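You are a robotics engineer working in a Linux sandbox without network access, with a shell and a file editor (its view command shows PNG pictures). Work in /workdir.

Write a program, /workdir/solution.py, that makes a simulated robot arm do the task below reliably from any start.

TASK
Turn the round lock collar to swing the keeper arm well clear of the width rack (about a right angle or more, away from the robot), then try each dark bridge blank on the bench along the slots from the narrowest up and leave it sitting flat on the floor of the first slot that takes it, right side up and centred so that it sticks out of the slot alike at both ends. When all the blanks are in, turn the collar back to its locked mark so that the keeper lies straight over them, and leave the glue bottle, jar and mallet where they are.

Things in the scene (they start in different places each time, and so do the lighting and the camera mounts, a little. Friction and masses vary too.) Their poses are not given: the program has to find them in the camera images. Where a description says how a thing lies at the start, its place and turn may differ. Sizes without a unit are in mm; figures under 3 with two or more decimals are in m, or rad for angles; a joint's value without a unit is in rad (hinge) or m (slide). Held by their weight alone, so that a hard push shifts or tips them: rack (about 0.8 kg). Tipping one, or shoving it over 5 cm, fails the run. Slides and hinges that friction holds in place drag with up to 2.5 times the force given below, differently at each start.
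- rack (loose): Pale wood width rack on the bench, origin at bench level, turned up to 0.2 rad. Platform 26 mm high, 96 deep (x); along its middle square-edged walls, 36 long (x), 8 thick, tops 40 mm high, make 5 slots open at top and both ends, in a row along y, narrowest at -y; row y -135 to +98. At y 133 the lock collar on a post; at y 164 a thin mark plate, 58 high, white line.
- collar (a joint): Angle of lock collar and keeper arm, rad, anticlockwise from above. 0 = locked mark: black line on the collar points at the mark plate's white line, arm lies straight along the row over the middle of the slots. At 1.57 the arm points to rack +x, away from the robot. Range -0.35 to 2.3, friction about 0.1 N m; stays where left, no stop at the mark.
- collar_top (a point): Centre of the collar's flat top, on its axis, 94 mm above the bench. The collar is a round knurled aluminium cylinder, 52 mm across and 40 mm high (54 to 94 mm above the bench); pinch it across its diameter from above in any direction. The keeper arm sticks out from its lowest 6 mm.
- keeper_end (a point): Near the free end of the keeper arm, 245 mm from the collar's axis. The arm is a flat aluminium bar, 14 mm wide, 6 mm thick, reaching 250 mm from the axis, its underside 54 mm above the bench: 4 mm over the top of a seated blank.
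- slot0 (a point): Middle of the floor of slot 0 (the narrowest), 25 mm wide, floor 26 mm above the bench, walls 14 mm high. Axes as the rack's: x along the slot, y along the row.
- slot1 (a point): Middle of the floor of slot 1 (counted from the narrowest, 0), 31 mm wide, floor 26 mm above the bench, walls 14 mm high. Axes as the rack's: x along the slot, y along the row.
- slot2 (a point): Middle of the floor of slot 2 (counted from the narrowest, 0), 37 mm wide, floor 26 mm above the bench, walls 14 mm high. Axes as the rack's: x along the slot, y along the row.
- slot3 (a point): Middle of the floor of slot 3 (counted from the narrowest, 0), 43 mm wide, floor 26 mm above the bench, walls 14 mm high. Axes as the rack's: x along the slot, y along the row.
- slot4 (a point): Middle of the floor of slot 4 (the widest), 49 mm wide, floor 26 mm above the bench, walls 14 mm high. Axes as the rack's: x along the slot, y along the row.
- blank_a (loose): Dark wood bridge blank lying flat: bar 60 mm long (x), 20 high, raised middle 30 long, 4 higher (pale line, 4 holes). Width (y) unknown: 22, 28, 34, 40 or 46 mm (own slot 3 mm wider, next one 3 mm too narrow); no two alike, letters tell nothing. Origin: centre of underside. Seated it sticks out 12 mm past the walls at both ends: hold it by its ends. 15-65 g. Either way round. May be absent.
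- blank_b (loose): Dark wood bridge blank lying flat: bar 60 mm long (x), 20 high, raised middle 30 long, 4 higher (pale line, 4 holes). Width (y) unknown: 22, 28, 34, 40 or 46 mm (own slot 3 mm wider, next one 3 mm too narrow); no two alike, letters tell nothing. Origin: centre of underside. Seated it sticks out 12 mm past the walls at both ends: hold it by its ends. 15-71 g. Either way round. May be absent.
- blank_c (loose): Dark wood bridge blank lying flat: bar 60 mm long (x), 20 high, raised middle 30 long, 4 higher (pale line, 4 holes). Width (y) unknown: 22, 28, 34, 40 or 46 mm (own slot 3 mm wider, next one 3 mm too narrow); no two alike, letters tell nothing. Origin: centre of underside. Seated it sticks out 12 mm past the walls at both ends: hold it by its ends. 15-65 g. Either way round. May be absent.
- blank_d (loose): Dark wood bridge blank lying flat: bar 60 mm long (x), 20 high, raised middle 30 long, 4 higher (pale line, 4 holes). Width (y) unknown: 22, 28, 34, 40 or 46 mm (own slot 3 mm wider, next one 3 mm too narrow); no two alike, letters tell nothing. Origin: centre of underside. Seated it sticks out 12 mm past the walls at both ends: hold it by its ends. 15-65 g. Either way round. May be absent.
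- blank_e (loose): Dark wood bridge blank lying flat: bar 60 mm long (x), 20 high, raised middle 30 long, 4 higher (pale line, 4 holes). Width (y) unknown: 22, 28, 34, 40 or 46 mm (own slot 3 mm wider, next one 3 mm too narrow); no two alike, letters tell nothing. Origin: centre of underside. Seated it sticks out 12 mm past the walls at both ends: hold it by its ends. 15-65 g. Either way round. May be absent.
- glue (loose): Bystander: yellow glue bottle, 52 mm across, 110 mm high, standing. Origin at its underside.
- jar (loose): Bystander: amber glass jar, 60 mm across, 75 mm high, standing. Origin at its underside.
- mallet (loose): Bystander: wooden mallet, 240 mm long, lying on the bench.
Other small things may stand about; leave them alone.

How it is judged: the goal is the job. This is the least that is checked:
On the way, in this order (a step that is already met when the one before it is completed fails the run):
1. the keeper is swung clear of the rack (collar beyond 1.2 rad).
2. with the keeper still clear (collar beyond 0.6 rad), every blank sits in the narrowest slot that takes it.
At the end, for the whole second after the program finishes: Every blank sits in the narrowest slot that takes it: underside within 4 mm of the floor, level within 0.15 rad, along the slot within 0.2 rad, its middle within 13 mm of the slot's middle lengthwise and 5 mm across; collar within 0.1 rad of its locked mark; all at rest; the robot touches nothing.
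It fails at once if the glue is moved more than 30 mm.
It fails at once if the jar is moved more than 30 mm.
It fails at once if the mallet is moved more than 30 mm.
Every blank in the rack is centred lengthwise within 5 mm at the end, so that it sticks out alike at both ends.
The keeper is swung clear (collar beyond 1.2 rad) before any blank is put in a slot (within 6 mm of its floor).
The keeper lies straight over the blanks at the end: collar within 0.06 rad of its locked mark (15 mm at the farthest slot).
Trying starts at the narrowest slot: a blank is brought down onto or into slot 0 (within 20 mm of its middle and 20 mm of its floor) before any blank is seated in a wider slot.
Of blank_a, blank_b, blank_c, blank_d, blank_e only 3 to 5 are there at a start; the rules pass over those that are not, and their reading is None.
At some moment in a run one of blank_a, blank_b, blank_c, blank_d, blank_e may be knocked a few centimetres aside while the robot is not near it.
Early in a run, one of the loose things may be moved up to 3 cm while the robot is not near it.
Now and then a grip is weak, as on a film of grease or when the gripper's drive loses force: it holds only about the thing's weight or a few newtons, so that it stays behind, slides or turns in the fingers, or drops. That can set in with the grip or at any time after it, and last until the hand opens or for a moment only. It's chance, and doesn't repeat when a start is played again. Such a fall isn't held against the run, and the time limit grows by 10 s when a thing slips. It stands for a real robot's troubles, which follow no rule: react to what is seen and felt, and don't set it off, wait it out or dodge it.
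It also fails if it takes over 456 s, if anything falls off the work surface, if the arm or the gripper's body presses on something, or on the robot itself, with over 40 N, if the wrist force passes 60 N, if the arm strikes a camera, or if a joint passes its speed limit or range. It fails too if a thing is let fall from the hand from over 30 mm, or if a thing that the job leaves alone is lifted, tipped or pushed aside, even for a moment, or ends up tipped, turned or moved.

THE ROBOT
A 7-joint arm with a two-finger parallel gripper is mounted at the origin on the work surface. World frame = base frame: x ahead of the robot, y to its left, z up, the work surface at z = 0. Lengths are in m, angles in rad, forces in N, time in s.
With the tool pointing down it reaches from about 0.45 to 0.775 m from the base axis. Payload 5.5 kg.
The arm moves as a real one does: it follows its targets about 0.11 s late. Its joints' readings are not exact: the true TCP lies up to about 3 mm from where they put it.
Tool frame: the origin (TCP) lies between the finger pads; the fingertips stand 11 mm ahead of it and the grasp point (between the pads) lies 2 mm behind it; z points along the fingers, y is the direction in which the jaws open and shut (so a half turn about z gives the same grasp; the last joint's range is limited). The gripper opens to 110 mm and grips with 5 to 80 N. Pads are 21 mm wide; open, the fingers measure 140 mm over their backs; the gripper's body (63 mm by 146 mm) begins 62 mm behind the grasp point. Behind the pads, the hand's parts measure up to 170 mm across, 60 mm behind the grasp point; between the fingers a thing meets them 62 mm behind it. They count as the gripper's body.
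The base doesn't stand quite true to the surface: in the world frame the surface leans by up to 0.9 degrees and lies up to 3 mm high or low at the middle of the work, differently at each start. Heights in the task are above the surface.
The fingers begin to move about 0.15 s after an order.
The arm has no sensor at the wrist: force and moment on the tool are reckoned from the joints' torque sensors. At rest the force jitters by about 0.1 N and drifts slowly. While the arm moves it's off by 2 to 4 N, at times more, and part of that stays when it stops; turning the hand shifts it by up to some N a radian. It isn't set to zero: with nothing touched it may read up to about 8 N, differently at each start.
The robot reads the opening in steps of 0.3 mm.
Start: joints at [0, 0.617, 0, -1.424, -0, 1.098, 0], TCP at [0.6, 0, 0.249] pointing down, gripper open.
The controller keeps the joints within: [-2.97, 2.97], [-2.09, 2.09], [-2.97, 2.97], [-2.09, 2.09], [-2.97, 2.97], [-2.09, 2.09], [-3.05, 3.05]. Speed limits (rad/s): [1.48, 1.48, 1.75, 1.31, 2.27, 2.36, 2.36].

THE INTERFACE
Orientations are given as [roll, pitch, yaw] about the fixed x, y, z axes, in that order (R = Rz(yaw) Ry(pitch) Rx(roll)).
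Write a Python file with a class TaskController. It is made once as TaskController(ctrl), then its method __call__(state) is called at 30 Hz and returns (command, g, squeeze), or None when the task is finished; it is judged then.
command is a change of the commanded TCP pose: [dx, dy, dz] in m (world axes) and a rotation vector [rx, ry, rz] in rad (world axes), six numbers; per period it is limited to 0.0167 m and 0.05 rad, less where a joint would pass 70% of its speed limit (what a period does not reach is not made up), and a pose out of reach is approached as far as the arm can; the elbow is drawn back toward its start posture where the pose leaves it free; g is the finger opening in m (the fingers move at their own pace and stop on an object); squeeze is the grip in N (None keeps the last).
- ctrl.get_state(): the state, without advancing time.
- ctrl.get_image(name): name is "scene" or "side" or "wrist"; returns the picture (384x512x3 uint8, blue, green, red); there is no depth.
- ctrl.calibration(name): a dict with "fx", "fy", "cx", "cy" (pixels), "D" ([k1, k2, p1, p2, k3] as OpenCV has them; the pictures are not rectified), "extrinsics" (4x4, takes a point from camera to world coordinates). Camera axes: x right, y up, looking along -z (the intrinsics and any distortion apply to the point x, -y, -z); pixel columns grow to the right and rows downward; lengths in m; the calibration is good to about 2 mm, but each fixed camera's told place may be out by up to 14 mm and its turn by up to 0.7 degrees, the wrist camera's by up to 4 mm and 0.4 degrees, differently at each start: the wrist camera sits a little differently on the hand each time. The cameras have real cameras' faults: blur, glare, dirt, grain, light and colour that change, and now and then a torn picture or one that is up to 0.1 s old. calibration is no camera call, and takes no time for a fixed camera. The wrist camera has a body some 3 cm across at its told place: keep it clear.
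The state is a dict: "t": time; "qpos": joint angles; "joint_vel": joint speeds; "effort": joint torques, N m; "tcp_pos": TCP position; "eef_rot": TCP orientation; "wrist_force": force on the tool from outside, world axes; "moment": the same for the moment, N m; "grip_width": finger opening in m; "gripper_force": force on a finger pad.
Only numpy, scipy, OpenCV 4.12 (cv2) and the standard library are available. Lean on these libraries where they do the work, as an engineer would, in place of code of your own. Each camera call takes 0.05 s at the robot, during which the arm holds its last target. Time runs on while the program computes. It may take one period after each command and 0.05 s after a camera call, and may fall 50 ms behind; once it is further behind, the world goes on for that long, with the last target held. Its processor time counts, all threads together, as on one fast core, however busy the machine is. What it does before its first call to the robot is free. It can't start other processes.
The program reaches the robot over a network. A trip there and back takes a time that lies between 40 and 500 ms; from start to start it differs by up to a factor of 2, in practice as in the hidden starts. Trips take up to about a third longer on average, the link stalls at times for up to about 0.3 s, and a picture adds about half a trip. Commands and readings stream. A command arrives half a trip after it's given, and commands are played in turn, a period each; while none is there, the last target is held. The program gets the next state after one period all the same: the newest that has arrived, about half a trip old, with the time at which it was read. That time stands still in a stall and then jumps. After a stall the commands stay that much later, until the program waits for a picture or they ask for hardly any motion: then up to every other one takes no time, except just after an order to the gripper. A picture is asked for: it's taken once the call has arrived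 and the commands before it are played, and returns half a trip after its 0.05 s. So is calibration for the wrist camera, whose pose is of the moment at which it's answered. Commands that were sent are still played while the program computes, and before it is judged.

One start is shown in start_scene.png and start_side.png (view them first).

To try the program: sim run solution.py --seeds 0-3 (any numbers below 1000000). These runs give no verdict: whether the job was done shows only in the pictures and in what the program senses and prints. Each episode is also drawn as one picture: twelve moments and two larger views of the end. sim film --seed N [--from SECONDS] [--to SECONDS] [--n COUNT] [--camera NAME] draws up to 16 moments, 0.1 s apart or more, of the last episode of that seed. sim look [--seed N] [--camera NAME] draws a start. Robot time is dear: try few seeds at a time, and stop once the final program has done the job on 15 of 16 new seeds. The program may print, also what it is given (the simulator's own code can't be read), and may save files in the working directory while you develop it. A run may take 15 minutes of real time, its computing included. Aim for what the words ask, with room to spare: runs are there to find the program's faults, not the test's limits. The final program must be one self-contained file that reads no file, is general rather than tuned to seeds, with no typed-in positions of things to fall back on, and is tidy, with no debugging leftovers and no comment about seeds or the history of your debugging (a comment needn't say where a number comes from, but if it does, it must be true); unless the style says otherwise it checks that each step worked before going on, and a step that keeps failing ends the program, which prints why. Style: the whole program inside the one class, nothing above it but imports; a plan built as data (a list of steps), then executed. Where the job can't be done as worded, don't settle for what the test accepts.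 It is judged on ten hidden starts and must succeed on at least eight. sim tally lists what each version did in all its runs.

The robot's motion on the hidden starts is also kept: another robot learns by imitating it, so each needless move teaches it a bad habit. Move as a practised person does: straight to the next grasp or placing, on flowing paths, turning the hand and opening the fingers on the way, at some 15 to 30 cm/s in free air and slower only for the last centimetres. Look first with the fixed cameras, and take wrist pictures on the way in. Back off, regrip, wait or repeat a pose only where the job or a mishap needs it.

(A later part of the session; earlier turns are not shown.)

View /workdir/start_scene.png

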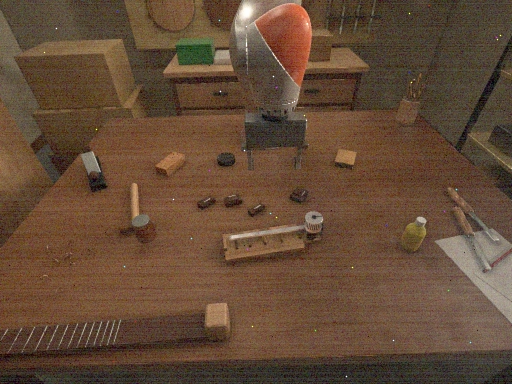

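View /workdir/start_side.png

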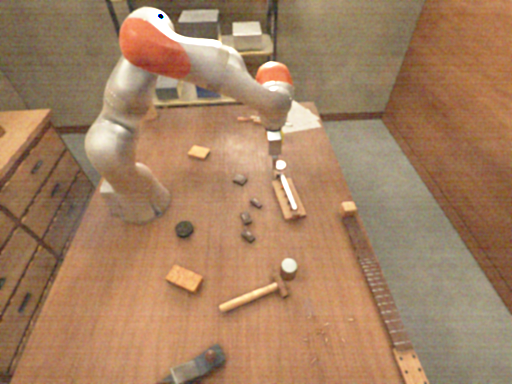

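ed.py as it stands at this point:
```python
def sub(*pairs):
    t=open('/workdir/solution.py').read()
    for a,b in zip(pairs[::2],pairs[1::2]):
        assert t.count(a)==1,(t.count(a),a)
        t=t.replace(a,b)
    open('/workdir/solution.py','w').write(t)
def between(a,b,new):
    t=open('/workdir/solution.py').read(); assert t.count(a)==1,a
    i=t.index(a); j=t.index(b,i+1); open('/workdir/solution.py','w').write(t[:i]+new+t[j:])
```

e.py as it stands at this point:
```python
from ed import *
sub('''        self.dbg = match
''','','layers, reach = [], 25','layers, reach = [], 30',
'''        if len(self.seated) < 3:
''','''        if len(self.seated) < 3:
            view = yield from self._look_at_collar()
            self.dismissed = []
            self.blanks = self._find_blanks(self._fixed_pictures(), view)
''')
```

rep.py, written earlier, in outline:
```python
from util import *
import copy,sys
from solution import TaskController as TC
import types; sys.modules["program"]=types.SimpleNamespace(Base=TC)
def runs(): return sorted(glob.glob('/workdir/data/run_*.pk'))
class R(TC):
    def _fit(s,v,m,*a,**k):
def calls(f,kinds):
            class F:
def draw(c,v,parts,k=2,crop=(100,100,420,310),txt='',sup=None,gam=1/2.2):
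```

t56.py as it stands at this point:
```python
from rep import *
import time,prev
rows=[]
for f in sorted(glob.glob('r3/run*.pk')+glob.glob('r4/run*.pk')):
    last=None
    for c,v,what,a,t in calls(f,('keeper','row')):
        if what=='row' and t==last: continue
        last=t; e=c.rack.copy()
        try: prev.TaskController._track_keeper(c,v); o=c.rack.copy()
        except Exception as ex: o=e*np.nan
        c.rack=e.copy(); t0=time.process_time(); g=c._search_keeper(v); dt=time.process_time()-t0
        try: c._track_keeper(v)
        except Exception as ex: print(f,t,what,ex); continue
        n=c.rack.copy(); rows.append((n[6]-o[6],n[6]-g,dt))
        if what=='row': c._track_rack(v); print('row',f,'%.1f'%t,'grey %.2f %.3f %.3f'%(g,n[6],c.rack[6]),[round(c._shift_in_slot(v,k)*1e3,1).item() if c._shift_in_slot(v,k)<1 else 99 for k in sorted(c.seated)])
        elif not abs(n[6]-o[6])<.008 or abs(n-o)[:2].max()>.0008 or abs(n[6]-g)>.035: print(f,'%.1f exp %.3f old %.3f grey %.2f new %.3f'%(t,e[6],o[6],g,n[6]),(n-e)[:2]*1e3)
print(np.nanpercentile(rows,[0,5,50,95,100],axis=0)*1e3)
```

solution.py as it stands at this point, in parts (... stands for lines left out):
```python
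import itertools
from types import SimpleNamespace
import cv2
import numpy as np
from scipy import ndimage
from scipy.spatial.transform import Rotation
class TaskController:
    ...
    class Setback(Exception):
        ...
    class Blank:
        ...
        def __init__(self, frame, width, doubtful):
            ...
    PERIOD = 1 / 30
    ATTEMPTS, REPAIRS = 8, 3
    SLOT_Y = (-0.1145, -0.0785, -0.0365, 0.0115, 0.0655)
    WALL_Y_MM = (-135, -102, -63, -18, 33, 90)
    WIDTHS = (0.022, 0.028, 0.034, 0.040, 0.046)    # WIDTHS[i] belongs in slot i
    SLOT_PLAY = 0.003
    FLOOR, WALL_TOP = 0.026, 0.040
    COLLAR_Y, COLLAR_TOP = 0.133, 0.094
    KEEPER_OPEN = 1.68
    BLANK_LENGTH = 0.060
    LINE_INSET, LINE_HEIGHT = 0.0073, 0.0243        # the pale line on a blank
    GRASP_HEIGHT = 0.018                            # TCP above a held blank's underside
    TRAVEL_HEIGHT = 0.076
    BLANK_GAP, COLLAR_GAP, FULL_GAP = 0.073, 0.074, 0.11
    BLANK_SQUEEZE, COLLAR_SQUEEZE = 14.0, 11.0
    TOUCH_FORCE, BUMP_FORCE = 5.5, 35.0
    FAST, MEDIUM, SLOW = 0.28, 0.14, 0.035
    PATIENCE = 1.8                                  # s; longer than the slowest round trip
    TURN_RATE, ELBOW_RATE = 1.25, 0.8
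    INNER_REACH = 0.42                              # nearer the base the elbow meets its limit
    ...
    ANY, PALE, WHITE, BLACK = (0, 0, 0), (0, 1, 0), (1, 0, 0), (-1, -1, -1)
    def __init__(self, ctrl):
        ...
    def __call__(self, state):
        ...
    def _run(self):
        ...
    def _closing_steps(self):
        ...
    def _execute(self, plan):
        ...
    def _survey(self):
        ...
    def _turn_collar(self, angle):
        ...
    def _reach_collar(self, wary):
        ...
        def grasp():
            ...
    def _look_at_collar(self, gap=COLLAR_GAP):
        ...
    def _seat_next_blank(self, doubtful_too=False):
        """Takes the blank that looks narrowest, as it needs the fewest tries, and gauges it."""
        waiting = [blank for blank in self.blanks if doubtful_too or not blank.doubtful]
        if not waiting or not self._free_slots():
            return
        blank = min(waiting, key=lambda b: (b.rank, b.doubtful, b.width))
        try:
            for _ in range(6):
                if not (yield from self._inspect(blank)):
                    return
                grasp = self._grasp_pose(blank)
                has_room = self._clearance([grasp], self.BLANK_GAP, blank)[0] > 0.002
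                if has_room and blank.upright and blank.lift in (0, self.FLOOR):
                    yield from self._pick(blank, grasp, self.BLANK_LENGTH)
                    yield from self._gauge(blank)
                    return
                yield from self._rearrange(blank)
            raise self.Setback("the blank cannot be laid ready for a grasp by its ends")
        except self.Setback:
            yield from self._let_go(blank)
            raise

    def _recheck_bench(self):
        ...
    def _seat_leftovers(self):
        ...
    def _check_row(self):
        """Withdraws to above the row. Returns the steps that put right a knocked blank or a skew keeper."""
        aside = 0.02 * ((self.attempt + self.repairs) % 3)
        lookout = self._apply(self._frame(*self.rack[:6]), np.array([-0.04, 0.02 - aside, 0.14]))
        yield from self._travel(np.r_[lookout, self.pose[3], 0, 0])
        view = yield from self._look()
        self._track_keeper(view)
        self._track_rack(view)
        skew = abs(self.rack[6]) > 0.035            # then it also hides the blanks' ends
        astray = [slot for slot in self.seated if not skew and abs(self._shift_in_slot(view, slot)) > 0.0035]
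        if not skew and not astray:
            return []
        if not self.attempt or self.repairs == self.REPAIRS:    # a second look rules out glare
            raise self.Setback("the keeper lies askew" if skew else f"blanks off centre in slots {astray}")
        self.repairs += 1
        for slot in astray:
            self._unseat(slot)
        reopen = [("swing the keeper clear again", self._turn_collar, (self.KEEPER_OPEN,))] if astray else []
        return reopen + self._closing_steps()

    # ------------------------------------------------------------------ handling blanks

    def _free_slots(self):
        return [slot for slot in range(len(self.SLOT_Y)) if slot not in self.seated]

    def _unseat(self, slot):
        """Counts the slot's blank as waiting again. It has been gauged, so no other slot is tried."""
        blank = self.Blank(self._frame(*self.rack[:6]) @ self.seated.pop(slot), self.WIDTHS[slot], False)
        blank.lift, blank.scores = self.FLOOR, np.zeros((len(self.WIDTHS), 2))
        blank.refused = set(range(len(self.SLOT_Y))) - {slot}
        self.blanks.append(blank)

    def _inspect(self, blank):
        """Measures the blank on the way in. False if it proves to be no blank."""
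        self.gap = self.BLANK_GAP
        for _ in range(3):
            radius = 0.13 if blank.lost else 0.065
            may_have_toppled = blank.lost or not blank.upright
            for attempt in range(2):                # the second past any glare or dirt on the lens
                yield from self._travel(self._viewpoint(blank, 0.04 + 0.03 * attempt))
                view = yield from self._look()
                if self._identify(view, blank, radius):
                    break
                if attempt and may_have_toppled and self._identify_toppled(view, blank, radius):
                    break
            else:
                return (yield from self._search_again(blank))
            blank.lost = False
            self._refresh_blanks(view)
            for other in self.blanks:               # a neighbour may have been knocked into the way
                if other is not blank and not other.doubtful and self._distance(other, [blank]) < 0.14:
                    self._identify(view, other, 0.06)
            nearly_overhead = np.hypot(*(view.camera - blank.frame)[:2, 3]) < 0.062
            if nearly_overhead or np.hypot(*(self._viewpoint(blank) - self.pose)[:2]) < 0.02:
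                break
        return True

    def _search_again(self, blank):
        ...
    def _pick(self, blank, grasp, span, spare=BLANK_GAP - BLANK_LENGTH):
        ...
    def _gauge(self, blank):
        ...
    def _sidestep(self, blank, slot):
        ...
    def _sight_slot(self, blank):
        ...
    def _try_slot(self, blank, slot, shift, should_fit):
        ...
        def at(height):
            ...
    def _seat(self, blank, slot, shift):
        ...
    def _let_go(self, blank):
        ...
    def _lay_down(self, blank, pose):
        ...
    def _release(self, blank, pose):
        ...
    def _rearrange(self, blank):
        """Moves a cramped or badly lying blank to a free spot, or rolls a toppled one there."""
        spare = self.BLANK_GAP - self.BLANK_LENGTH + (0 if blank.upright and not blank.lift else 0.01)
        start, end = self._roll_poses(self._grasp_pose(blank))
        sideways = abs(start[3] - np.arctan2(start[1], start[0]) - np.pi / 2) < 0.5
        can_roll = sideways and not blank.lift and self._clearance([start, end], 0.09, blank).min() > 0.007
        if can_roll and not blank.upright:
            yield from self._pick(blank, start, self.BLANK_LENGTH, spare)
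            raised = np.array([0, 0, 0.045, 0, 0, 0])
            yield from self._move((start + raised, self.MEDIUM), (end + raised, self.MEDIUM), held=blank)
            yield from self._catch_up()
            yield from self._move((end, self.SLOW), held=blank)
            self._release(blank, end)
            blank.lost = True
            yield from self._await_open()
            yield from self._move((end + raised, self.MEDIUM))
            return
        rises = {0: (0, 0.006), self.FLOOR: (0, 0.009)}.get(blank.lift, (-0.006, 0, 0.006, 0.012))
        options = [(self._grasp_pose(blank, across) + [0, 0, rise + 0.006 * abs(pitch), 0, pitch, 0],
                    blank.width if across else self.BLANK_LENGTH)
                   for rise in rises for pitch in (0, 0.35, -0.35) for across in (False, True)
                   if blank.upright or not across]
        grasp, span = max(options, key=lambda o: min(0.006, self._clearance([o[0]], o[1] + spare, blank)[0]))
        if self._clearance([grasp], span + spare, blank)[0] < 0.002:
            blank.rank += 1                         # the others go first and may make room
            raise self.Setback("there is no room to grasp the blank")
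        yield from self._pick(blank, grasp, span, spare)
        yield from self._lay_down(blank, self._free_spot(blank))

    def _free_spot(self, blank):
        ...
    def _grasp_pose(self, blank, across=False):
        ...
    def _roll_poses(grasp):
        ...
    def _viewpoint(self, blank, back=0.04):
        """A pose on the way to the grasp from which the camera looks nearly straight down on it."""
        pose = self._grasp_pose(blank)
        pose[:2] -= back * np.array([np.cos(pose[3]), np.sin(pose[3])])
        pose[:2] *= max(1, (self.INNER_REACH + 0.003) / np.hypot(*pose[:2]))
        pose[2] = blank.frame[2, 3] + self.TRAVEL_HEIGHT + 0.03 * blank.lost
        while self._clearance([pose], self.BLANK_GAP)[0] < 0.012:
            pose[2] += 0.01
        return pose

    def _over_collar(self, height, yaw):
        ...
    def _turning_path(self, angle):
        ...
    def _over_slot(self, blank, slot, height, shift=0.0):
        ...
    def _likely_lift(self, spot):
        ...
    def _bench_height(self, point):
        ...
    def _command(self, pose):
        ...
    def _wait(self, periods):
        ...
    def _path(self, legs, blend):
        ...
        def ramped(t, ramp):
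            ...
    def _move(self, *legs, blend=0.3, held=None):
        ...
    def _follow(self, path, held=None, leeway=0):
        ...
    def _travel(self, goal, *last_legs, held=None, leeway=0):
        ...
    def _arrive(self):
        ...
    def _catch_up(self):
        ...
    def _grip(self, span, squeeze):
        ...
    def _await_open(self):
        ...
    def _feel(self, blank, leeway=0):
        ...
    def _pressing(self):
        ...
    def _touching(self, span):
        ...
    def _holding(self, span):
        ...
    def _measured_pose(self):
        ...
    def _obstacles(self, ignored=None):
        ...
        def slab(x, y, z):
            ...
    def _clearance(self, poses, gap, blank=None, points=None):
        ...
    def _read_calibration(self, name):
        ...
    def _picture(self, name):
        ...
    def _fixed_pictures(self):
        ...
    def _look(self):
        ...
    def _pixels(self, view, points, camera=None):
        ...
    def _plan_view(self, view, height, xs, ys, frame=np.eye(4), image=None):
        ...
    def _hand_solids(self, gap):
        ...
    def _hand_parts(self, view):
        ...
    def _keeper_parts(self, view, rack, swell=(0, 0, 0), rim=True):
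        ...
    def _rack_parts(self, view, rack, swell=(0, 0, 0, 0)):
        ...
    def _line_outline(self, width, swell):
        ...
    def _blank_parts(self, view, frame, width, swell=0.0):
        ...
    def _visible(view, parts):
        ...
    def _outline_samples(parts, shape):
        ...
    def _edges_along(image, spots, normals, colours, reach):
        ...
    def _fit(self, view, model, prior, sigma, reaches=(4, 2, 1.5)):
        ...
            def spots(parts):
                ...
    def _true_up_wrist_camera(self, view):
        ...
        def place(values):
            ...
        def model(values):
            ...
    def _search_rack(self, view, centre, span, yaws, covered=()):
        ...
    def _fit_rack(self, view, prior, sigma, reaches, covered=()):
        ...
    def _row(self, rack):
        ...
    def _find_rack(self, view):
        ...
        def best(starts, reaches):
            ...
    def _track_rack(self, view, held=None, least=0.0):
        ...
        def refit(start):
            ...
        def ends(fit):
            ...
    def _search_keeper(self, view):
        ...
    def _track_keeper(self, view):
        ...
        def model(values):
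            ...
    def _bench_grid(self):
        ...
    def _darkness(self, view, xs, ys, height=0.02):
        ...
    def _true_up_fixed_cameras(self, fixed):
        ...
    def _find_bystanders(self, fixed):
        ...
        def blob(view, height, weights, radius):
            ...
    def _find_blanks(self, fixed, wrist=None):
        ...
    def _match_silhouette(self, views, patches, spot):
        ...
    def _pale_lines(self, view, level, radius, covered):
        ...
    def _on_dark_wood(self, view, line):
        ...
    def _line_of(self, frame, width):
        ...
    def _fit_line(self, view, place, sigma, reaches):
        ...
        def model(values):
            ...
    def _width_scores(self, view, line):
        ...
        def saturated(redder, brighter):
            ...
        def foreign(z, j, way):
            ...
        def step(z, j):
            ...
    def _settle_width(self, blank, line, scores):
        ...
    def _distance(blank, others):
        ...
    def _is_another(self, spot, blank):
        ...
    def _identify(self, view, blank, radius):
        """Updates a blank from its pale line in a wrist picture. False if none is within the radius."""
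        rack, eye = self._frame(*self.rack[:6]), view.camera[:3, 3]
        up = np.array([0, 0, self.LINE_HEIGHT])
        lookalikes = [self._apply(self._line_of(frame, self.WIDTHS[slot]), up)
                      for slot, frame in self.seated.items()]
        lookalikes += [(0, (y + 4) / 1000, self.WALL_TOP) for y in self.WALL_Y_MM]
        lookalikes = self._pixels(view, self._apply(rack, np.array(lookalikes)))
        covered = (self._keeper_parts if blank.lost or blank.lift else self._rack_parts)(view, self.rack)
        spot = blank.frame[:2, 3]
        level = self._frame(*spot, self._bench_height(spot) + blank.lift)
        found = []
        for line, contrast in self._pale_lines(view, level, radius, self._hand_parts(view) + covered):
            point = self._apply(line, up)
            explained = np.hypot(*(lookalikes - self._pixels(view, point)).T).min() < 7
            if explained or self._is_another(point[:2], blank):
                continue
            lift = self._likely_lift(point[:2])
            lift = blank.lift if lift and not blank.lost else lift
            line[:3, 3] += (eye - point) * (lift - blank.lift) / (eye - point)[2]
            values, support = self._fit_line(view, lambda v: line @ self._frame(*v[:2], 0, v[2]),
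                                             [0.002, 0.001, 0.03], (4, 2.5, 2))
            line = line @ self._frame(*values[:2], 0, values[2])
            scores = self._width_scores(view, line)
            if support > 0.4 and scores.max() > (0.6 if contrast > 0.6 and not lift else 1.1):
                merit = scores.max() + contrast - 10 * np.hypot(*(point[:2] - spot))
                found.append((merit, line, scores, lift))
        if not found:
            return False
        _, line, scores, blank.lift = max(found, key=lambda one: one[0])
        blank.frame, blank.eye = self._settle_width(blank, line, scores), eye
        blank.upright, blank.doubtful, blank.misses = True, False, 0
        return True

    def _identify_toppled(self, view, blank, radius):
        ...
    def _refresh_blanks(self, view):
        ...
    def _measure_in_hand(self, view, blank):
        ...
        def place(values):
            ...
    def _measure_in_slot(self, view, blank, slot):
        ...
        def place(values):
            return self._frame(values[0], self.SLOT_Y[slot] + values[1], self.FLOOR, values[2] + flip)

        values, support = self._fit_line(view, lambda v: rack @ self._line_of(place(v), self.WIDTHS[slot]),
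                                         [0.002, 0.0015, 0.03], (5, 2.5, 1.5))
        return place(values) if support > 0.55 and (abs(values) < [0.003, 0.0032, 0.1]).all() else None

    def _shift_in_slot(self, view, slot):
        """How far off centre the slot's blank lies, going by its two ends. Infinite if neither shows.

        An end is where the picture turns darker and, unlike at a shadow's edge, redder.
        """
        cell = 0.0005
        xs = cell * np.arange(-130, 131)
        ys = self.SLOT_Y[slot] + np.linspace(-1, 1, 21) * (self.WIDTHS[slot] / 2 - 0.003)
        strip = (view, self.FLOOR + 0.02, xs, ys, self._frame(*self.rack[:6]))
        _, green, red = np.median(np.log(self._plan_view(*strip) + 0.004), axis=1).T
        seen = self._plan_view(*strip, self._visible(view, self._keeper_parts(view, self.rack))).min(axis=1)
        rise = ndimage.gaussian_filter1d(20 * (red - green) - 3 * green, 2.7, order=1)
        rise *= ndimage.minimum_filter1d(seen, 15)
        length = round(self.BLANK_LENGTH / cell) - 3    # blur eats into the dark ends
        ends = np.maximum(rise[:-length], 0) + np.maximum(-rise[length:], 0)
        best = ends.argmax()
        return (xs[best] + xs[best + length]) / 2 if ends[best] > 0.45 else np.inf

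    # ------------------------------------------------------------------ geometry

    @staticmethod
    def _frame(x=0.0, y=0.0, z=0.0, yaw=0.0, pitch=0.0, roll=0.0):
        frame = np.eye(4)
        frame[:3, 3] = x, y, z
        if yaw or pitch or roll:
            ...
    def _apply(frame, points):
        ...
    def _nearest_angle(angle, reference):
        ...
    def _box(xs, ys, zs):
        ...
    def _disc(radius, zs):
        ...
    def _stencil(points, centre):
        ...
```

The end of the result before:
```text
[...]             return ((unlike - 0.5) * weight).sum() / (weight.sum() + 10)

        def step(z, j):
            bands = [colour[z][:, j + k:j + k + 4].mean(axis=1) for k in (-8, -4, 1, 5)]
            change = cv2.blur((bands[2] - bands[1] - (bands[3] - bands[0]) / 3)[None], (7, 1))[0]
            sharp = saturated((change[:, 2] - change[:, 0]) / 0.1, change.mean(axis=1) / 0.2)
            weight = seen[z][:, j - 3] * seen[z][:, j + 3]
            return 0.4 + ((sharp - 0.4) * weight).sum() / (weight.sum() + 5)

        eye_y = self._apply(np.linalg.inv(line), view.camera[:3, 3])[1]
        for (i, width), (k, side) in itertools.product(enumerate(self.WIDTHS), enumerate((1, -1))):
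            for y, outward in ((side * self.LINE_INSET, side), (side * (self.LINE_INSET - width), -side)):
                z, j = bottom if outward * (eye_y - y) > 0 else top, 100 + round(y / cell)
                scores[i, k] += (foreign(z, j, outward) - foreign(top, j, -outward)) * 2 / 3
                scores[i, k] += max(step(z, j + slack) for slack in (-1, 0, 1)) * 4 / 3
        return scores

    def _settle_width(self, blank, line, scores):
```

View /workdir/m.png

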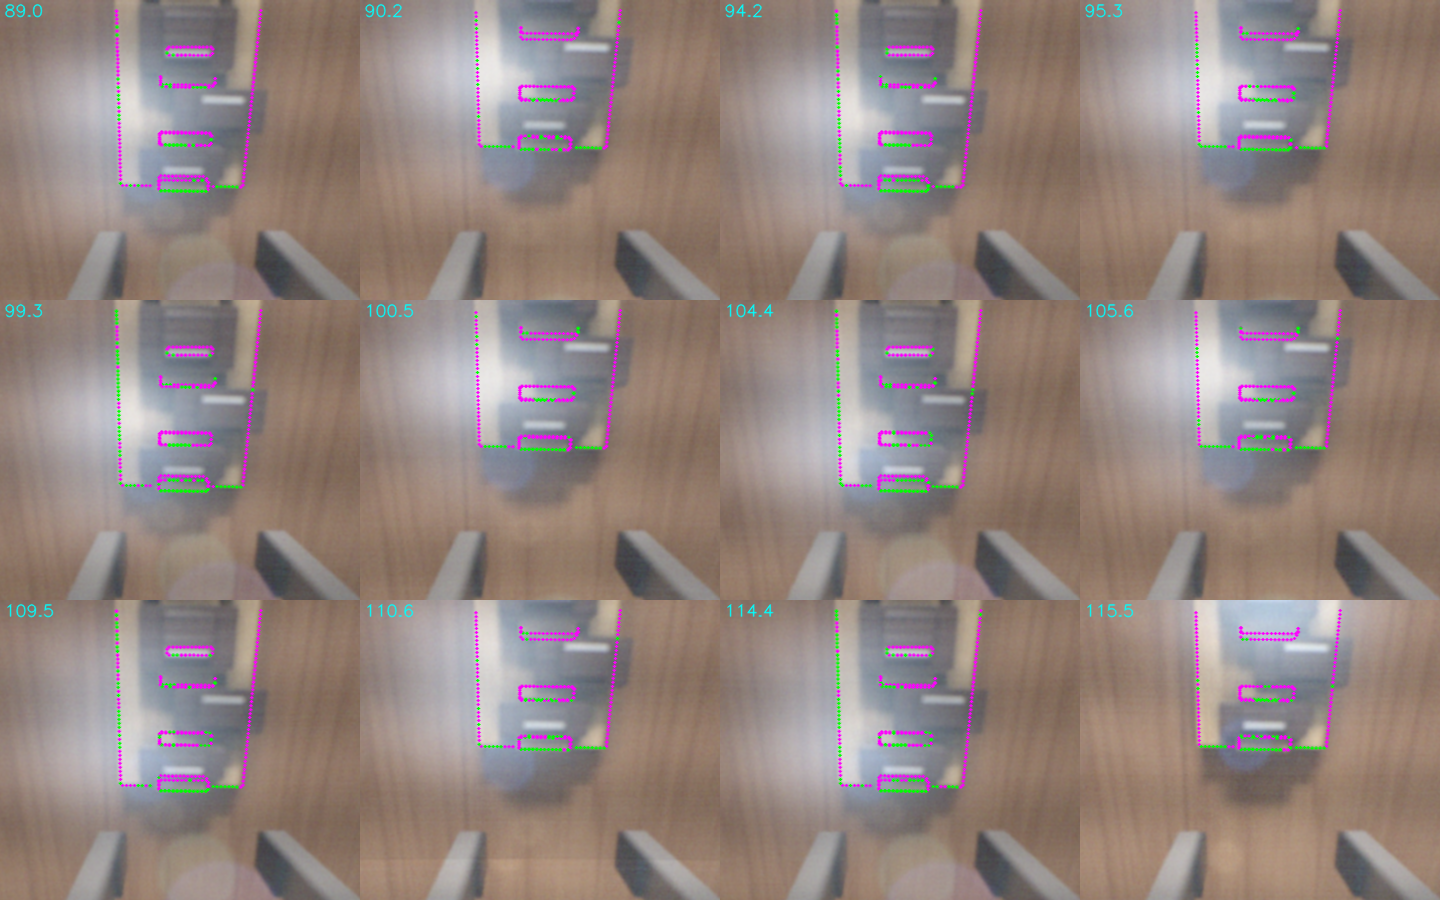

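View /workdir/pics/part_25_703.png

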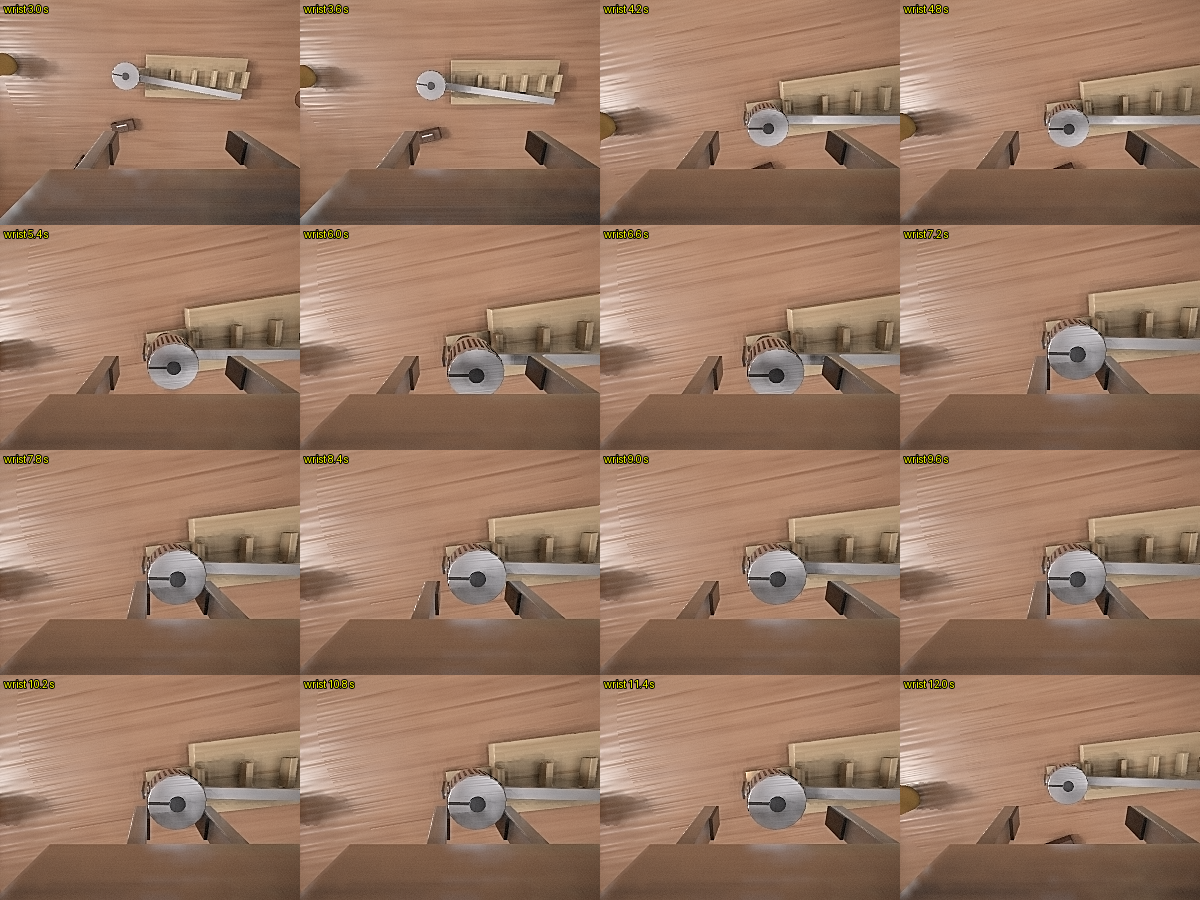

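```bash
cd /workdir && cat > e.py <<'E'
from ed import *
between('    def _shift_in_slot(','    # ------------------------------------------------------------------ geometry','''    def _find_in_slot(self, view, slot):
        """How far along its slot a seated blank has slid, going by its pale line. None if that is not seen."""
        rack, line = self._frame(*self.rack[:6]), self._line_of(self.seated[slot], self.WIDTHS[slot])

        def fit_at(shift):
            def place(values):
                return rack @ self._frame(shift + values[0], values[1]) @ line @ self._frame(yaw=values[2])

            values, support = self._fit_line(view, place, [0.004, 0.0015, 0.05], (6, 3, 2))
            return support, line[0, 3] + shift + values[0]

        support, shift = max(map(fit_at, np.linspace(-0.042, 0.042, 15)))
        self.dbg = support
        return shift if support > 0.55 else None

    def _lies_centred(self, view, slot):
        """Whether both ends of the slot's blank show, sticking out alike, on either side of the keeper.

        At an end the picture turns darker or, where a shadow lies there, at least redder.
        """
        cell = 0.0005
        xs = cell * np.arange(-90, 91)
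        ys = self.SLOT_Y[slot] + np.linspace(-1, 1, 21) * (self.WIDTHS[slot] / 2 - 0.003)
        strip = self._plan_view(view, self.FLOOR + 0.02, xs, ys, self._frame(*self.rack[:6]))
        _, green, red = np.median(np.log(strip + 0.004), axis=1).T
        slopes = ndimage.gaussian_filter1d([20 * (red - green), -6 * green], 2.7, order=1)
        rise, fall = np.maximum(slopes, 0).sum(axis=0), np.maximum(-slopes, 0).sum(axis=0)
        length = round(self.BLANK_LENGTH / cell) - 3    # blur eats into the dark ends
        ends = np.sqrt(rise[:-length] * fall[length:])
        best = ends.argmax()
        self.dbg = ends[best], (xs[best] + xs[best + length]) / 2
        return ends[best] > 0.25 and abs(xs[best] + xs[best + length]) / 2 < 0.0035

''')
between('    def _unseat(','    def _inspect(','''    def _unseat(self, slot):
        """Counts the slot's blank as waiting again. It has been gauged, so no other slot is tried."""
        blank = self.Blank(self._frame(*self.rack[:6]) @ self.seated.pop(slot), self.WIDTHS[slot], False)
        blank.lift, blank.lost, blank.scores = self.FLOOR, True, np.zeros((len(self.WIDTHS), 2))
        blank.refused = set(range(len(self.SLOT_Y))) - {slot}
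        self.blanks.append(blank)

''')
sub('''not skew and abs(self._shift_in_slot(view, slot)) > 0.0035]''','''not skew and not self._lies_centred(view, slot)]''',
'''        for slot in astray:
            self._unseat(slot)
        reopen = [("swing the keeper clear again", self._turn_collar, (self.KEEPER_OPEN,))] if astray else []
        return reopen + self._closing_steps()
''','''        steps = [("swing the keeper clear again", self._turn_collar, (self.KEEPER_OPEN,))] if astray else []
        steps += [(f"centre the blank in slot {slot}", self._recentre, (slot,)) for slot in sorted(astray)]
        return steps + self._closing_steps()

    def _recentre(self, slot):
        """Slides a knocked blank back by closing the fingers on its ends over the middle of the slot."""
        def at(x, y=0.0, rise=0.0):
            point = np.array([x, self.SLOT_Y[slot] + y, self.FLOOR + self.GRASP_HEIGHT + rise])
            return np.r_[self._apply(self._frame(*self.rack[:6]), point), self.rack[3] + np.pi / 2, 0, 0]

        self.gap = self.FULL_GAP
        yield from self._travel(at(0, -0.02 - 0.02 * (self.attempt % 3), 0.05))
        view = yield from self._look()
        sigma = [0.004, 0.002, 0.0004, 0.02, 0.001, 0.001, 0.02]
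        self.rack = self._fit_rack(view, self.rack, sigma, (8, 4, 2.5, 1.5)).values
        shift = self._find_in_slot(view, slot)
        if shift is None and self.attempt < 2:
            raise self.Setback("the blank is not seen in its slot")
        if shift is None:
            return self._unseat(slot)
        if abs(shift) < 0.002:
            return
        beyond = shift - np.clip(shift, -0.017, 0.017)      # what the open fingers do not span
        if self._clearance([at(beyond)], self.gap, points=self.bystanders)[0] < 0.005:
            return self._unseat(slot)
        yield from self._move((at(beyond, 0, 0.025), self.FAST), (at(beyond), self.MEDIUM), blend=0.2)
        if beyond:
            yield from self._move((at(0), self.SLOW))
        try:
            yield from self._grip(self.BLANK_LENGTH, self.BLANK_SQUEEZE)
        finally:
            self.gap = self.BLANK_GAP
        shift = self._find_in_slot((yield from self._look()), slot)
        if shift is None or abs(shift) > 0.003:
            raise self.Setback("the blank is still off centre")
''',
'and blank.lift in (0, self.FLOOR):','and not blank.lift:',
'''        rises = {0: (0, 0.006), self.FLOOR: (0, 0.009)}.get(blank.lift, (-0.006, 0, 0.006, 0.012))
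''','''        rises = (-0.006, 0, 0.006, 0.012) if blank.lift else (0, 0.006)
''',
'''            lift = self._likely_lift(point[:2])
            lift = blank.lift if lift and not blank.lost else lift
''','''            lift = self._likely_lift(point[:2]) if blank.lost else blank.lift
''',
'''        pose[:2] -= back * np.array([np.cos(pose[3]), np.sin(pose[3])])
''','''        aside = (0, 0.02, -0.02)[blank.misses % 3]
        pose[:3] += self._apply(self._frame(yaw=pose[3]), np.array([-back, aside, 0]))
''')
E
python3 e.py; cat > t63.py <<'E'
from rep import *
for f in sorted(glob.glob('r4/run*.pk')+runs()):
    home={}
    for c,v,what,a,t in calls(f,('identify','slot','row')):
        if what=='row': home=dict(c.seated); continue
        if not home: continue
        if what=='identify' and a[0].lift!=.026: continue
        c.seated=dict(home); r=c.rack.copy()
        c.rack = c._fit_rack(v, c.rack, [0.004, 0.002, 0.0004, 0.02, 0.001, 0.001, 0.02], (8, 4, 2.5, 1.5)).values
        k=a[1] if what=='slot' else c.WIDTHS.index(a[0].width)
        s=c._find_in_slot(v,k); print(f[-9:],'%.1f'%t,what,k,s and round(s*1e3,1),round(c.dbg,2),(c.rack-r)[[0,1,3]]*1e3)
E
python3 t63.py
```

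```text
378.08.pk 73.7 identify 1 29.2 0.83 [  0.2   -1.27 -10.  ]
378.08.pk 78.7 slot 1 -0.1 0.82 [ 0.07  0.02 -1.18]
413.51.pk 89.0 identify 0 -0.5 0.81 [-0.98 -0.51 -4.99]
413.51.pk 90.2 identify 0 -0.6 0.79 [-0.89 -0.44 -5.7 ]
413.51.pk 94.2 identify 0 -0.6 0.81 [-0.73 -0.42 -6.68]
413.51.pk 95.3 identify 0 -0.4 0.81 [-0.65 -0.36 -8.09]
413.51.pk 99.3 identify 0 -0.6 0.81 [-0.77 -0.44 -7.09]
413.51.pk 100.5 identify 0 -0.5 0.8 [-0.86 -0.41 -7.13]
413.51.pk 104.4 identify 0 -0.4 0.8 [-0.77 -0.42 -6.32]
413.51.pk 105.6 identify 0 -0.3 0.81 [-1.11 -0.43 -5.02]
413.51.pk 109.5 identify 0 -0.2 0.8 [-0.87 -0.51 -6.65]
413.51.pk 110.6 identify 0 -0.3 0.81 [-1.01 -0.38 -5.9 ]
413.51.pk 114.4 identify 0 -0.4 0.81 [-0.65 -0.32 -7.5 ]
413.51.pk 115.5 identify 0 -0.4 0.82 [-0.88 -0.54 -6.01]
413.51.pk 115.5 identify 1 23.0 0.81 [-0.88 -0.54 -6.01]
413.51.pk 115.5 identify 3 None 0.0 [-0.88 -0.54 -6.01]
413.51.pk 120.4 slot 0 -0.6 0.82 [ 0.25  0.14 -0.19]
413.51.pk 121.5 identify 1 23.1 0.81 [ 0.03  0.22 -2.26]
413.51.pk 122.7 identify 1 23.2 0.81 [ 0.12  0.19 -2.62]
413.51.pk 126.7 identify 1 23.5 0.81 [ 0.27  0.32 -3.2 ]
413.51.pk 127.8 identify 1 23.6 0.82 [ 0.11  0.24 -3.14]
413.51.pk 131.6 identify 1 23.3 0.82 [ 0.2   0.37 -1.21]
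413.51.pk 132.8 identify 1 23.2 0.82 [ 0.18  0.02 -4.07]
405.53.pk 86.9 identify 0 -0.2 0.82 [ 3.47 -0.37 20.75]
405.53.pk 86.9 identify 1 -0.1 0.82 [ 3.47 -0.37 20.75]
405.53.pk 91.9 slot 0 -0.3 0.82 [ 0.36  0.06 -1.89]
405.53.pk 93.0 identify 1 0.0 0.82 [0.05 0.09 0.11]
405.53.pk 97.9 slot 1 -0.2 0.81 [ 0.18  0.15 -4.23]
405.53.pk 117.3 identify 4 0.2 0.83 [ 1.48 -1.63  7.54]
405.53.pk 122.3 slot 4 21.9 0.79 [-0.4   0.1  -4.24]
515.29.pk 71.8 identify 1 6.8 0.83 [ 0.43  1.04 -6.97]
515.29.pk 71.8 identify 2 -16.8 0.83 [ 0.43  1.04 -6.97]
515.29.pk 71.8 identify 3 24.9 0.83 [ 0.43  1.04 -6.97]
515.29.pk 76.0 slot 1 -0.6 0.83 [ 0.22  0.25 -1.21]
515.29.pk 77.2 identify 2 -16.8 0.83 [-0.33  0.28  1.35]
515.29.pk 77.2 identify 3 24.9 0.83 [-0.33  0.28  1.35]
515.29.pk 87.1 slot 2 -0.7 0.83 [ 0.1   0.12 -1.25]
515.29.pk 88.2 identify 3 24.8 0.82 [-0.35  0.6  -2.46]
515.29.pk 97.2 identify 3 31.6 0.82 [-0.47  0.4  -2.41]
515.29.pk 101.2 identify 3 37.9 0.82 [-0.47  0.41 -1.2 ]
515.29.pk 110.4 identify 3 44.3 0.82 [-0.42  0.51 -0.76]
515.29.pk 114.5 identify 3 None 0.48 [-0.45  0.39 -1.27]
515.29.pk 115.5 identify 3 6.8 0.65 [-0.15  0.45 -0.38]
515.29.pk 118.9 identify 3 None 0.48 [-0.28  0.69 -1.28]
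515.29.pk 120.0 identify 3 6.8 0.65 [-0.14  0.51 -0.48]
515.29.pk 123.3 identify 3 None 0.47 [-0.25  0.7  -1.53]
515.29.pk 124.3 identify 3 6.9 0.65 [-0.14  0.52 -0.6 ]
515.29.pk 127.8 identify 3 None 0.48 [-0.29  0.68 -1.21]
515.29.pk 128.8 identify 3 6.8 0.65 [-0.14  0.56 -0.61]
737.03.pk 73.6 identify 1 8.0 0.82 [ 1.18 -1.85  3.17]
737.03.pk 78.6 slot 1 -0.5 0.81 [ 0.12 -0.06 -1.16]
803.43.pk 72.8 identify 1 6.7 0.83 [ 0.39  1.14 -6.75]
803.43.pk 72.8 identify 2 -16.6 0.83 [ 0.39  1.14 -6.75]
803.43.pk 72.8 identify 3 24.9 0.83 [ 0.39  1.14 -6.75]
803.43.pk 77.3 slot 1 -0.6 0.84 [ 0.2   0.26 -0.99]
803.43.pk 78.4 identify 2 -16.7 0.83 [-0.33  0.34  0.8 ]
803.43.pk 78.4 identify 3 24.9 0.83 [-0.33  0.34  0.8 ]
803.43.pk 82.8 slot 2 -0.4 0.83 [-0.19  0.11 -2.95]
803.43.pk 83.9 identify 3 24.7 0.82 [-0.56  0.51 -2.94]
803.43.pk 88.5 slot 3 -1.6 0.83 [0.88 0.28 2.92]
819.58.pk 82.8 identify 0 -16.2 0.83 [  0.42  -0.02 -11.61]
819.58.pk 82.8 identify 2 6.7 0.8 [  0.42  -0.02 -11.61]
819.58.pk 82.8 identify 1 25.7 0.83 [  0.42  -0.02 -11.61]
819.58.pk 87.2 identify 2 6.9 0.83 [  0.38   0.09 -10.87]
819.58.pk 87.2 identify 1 25.7 0.82 [  0.38   0.09 -10.87]
819.58.pk 100.6 slot 0 -0.4 0.84 [-0.33  0.91  0.87]
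819.58.pk 101.8 identify 1 25.8 0.83 [-0.22  0.22  1.39]
819.58.pk 101.8 identify 2 6.8 0.83 [-0.22  0.22  1.39]
819.58.pk 106.3 slot 1 -0.5 0.84 [0.25 0.32 0.09]
819.58.pk 107.3 identify 2 7.0 0.83 [ 0.1   0.93 -2.25]
819.58.pk 111.7 slot 2 -0.9 0.83 [ 0.3   0.26 -0.52]
```

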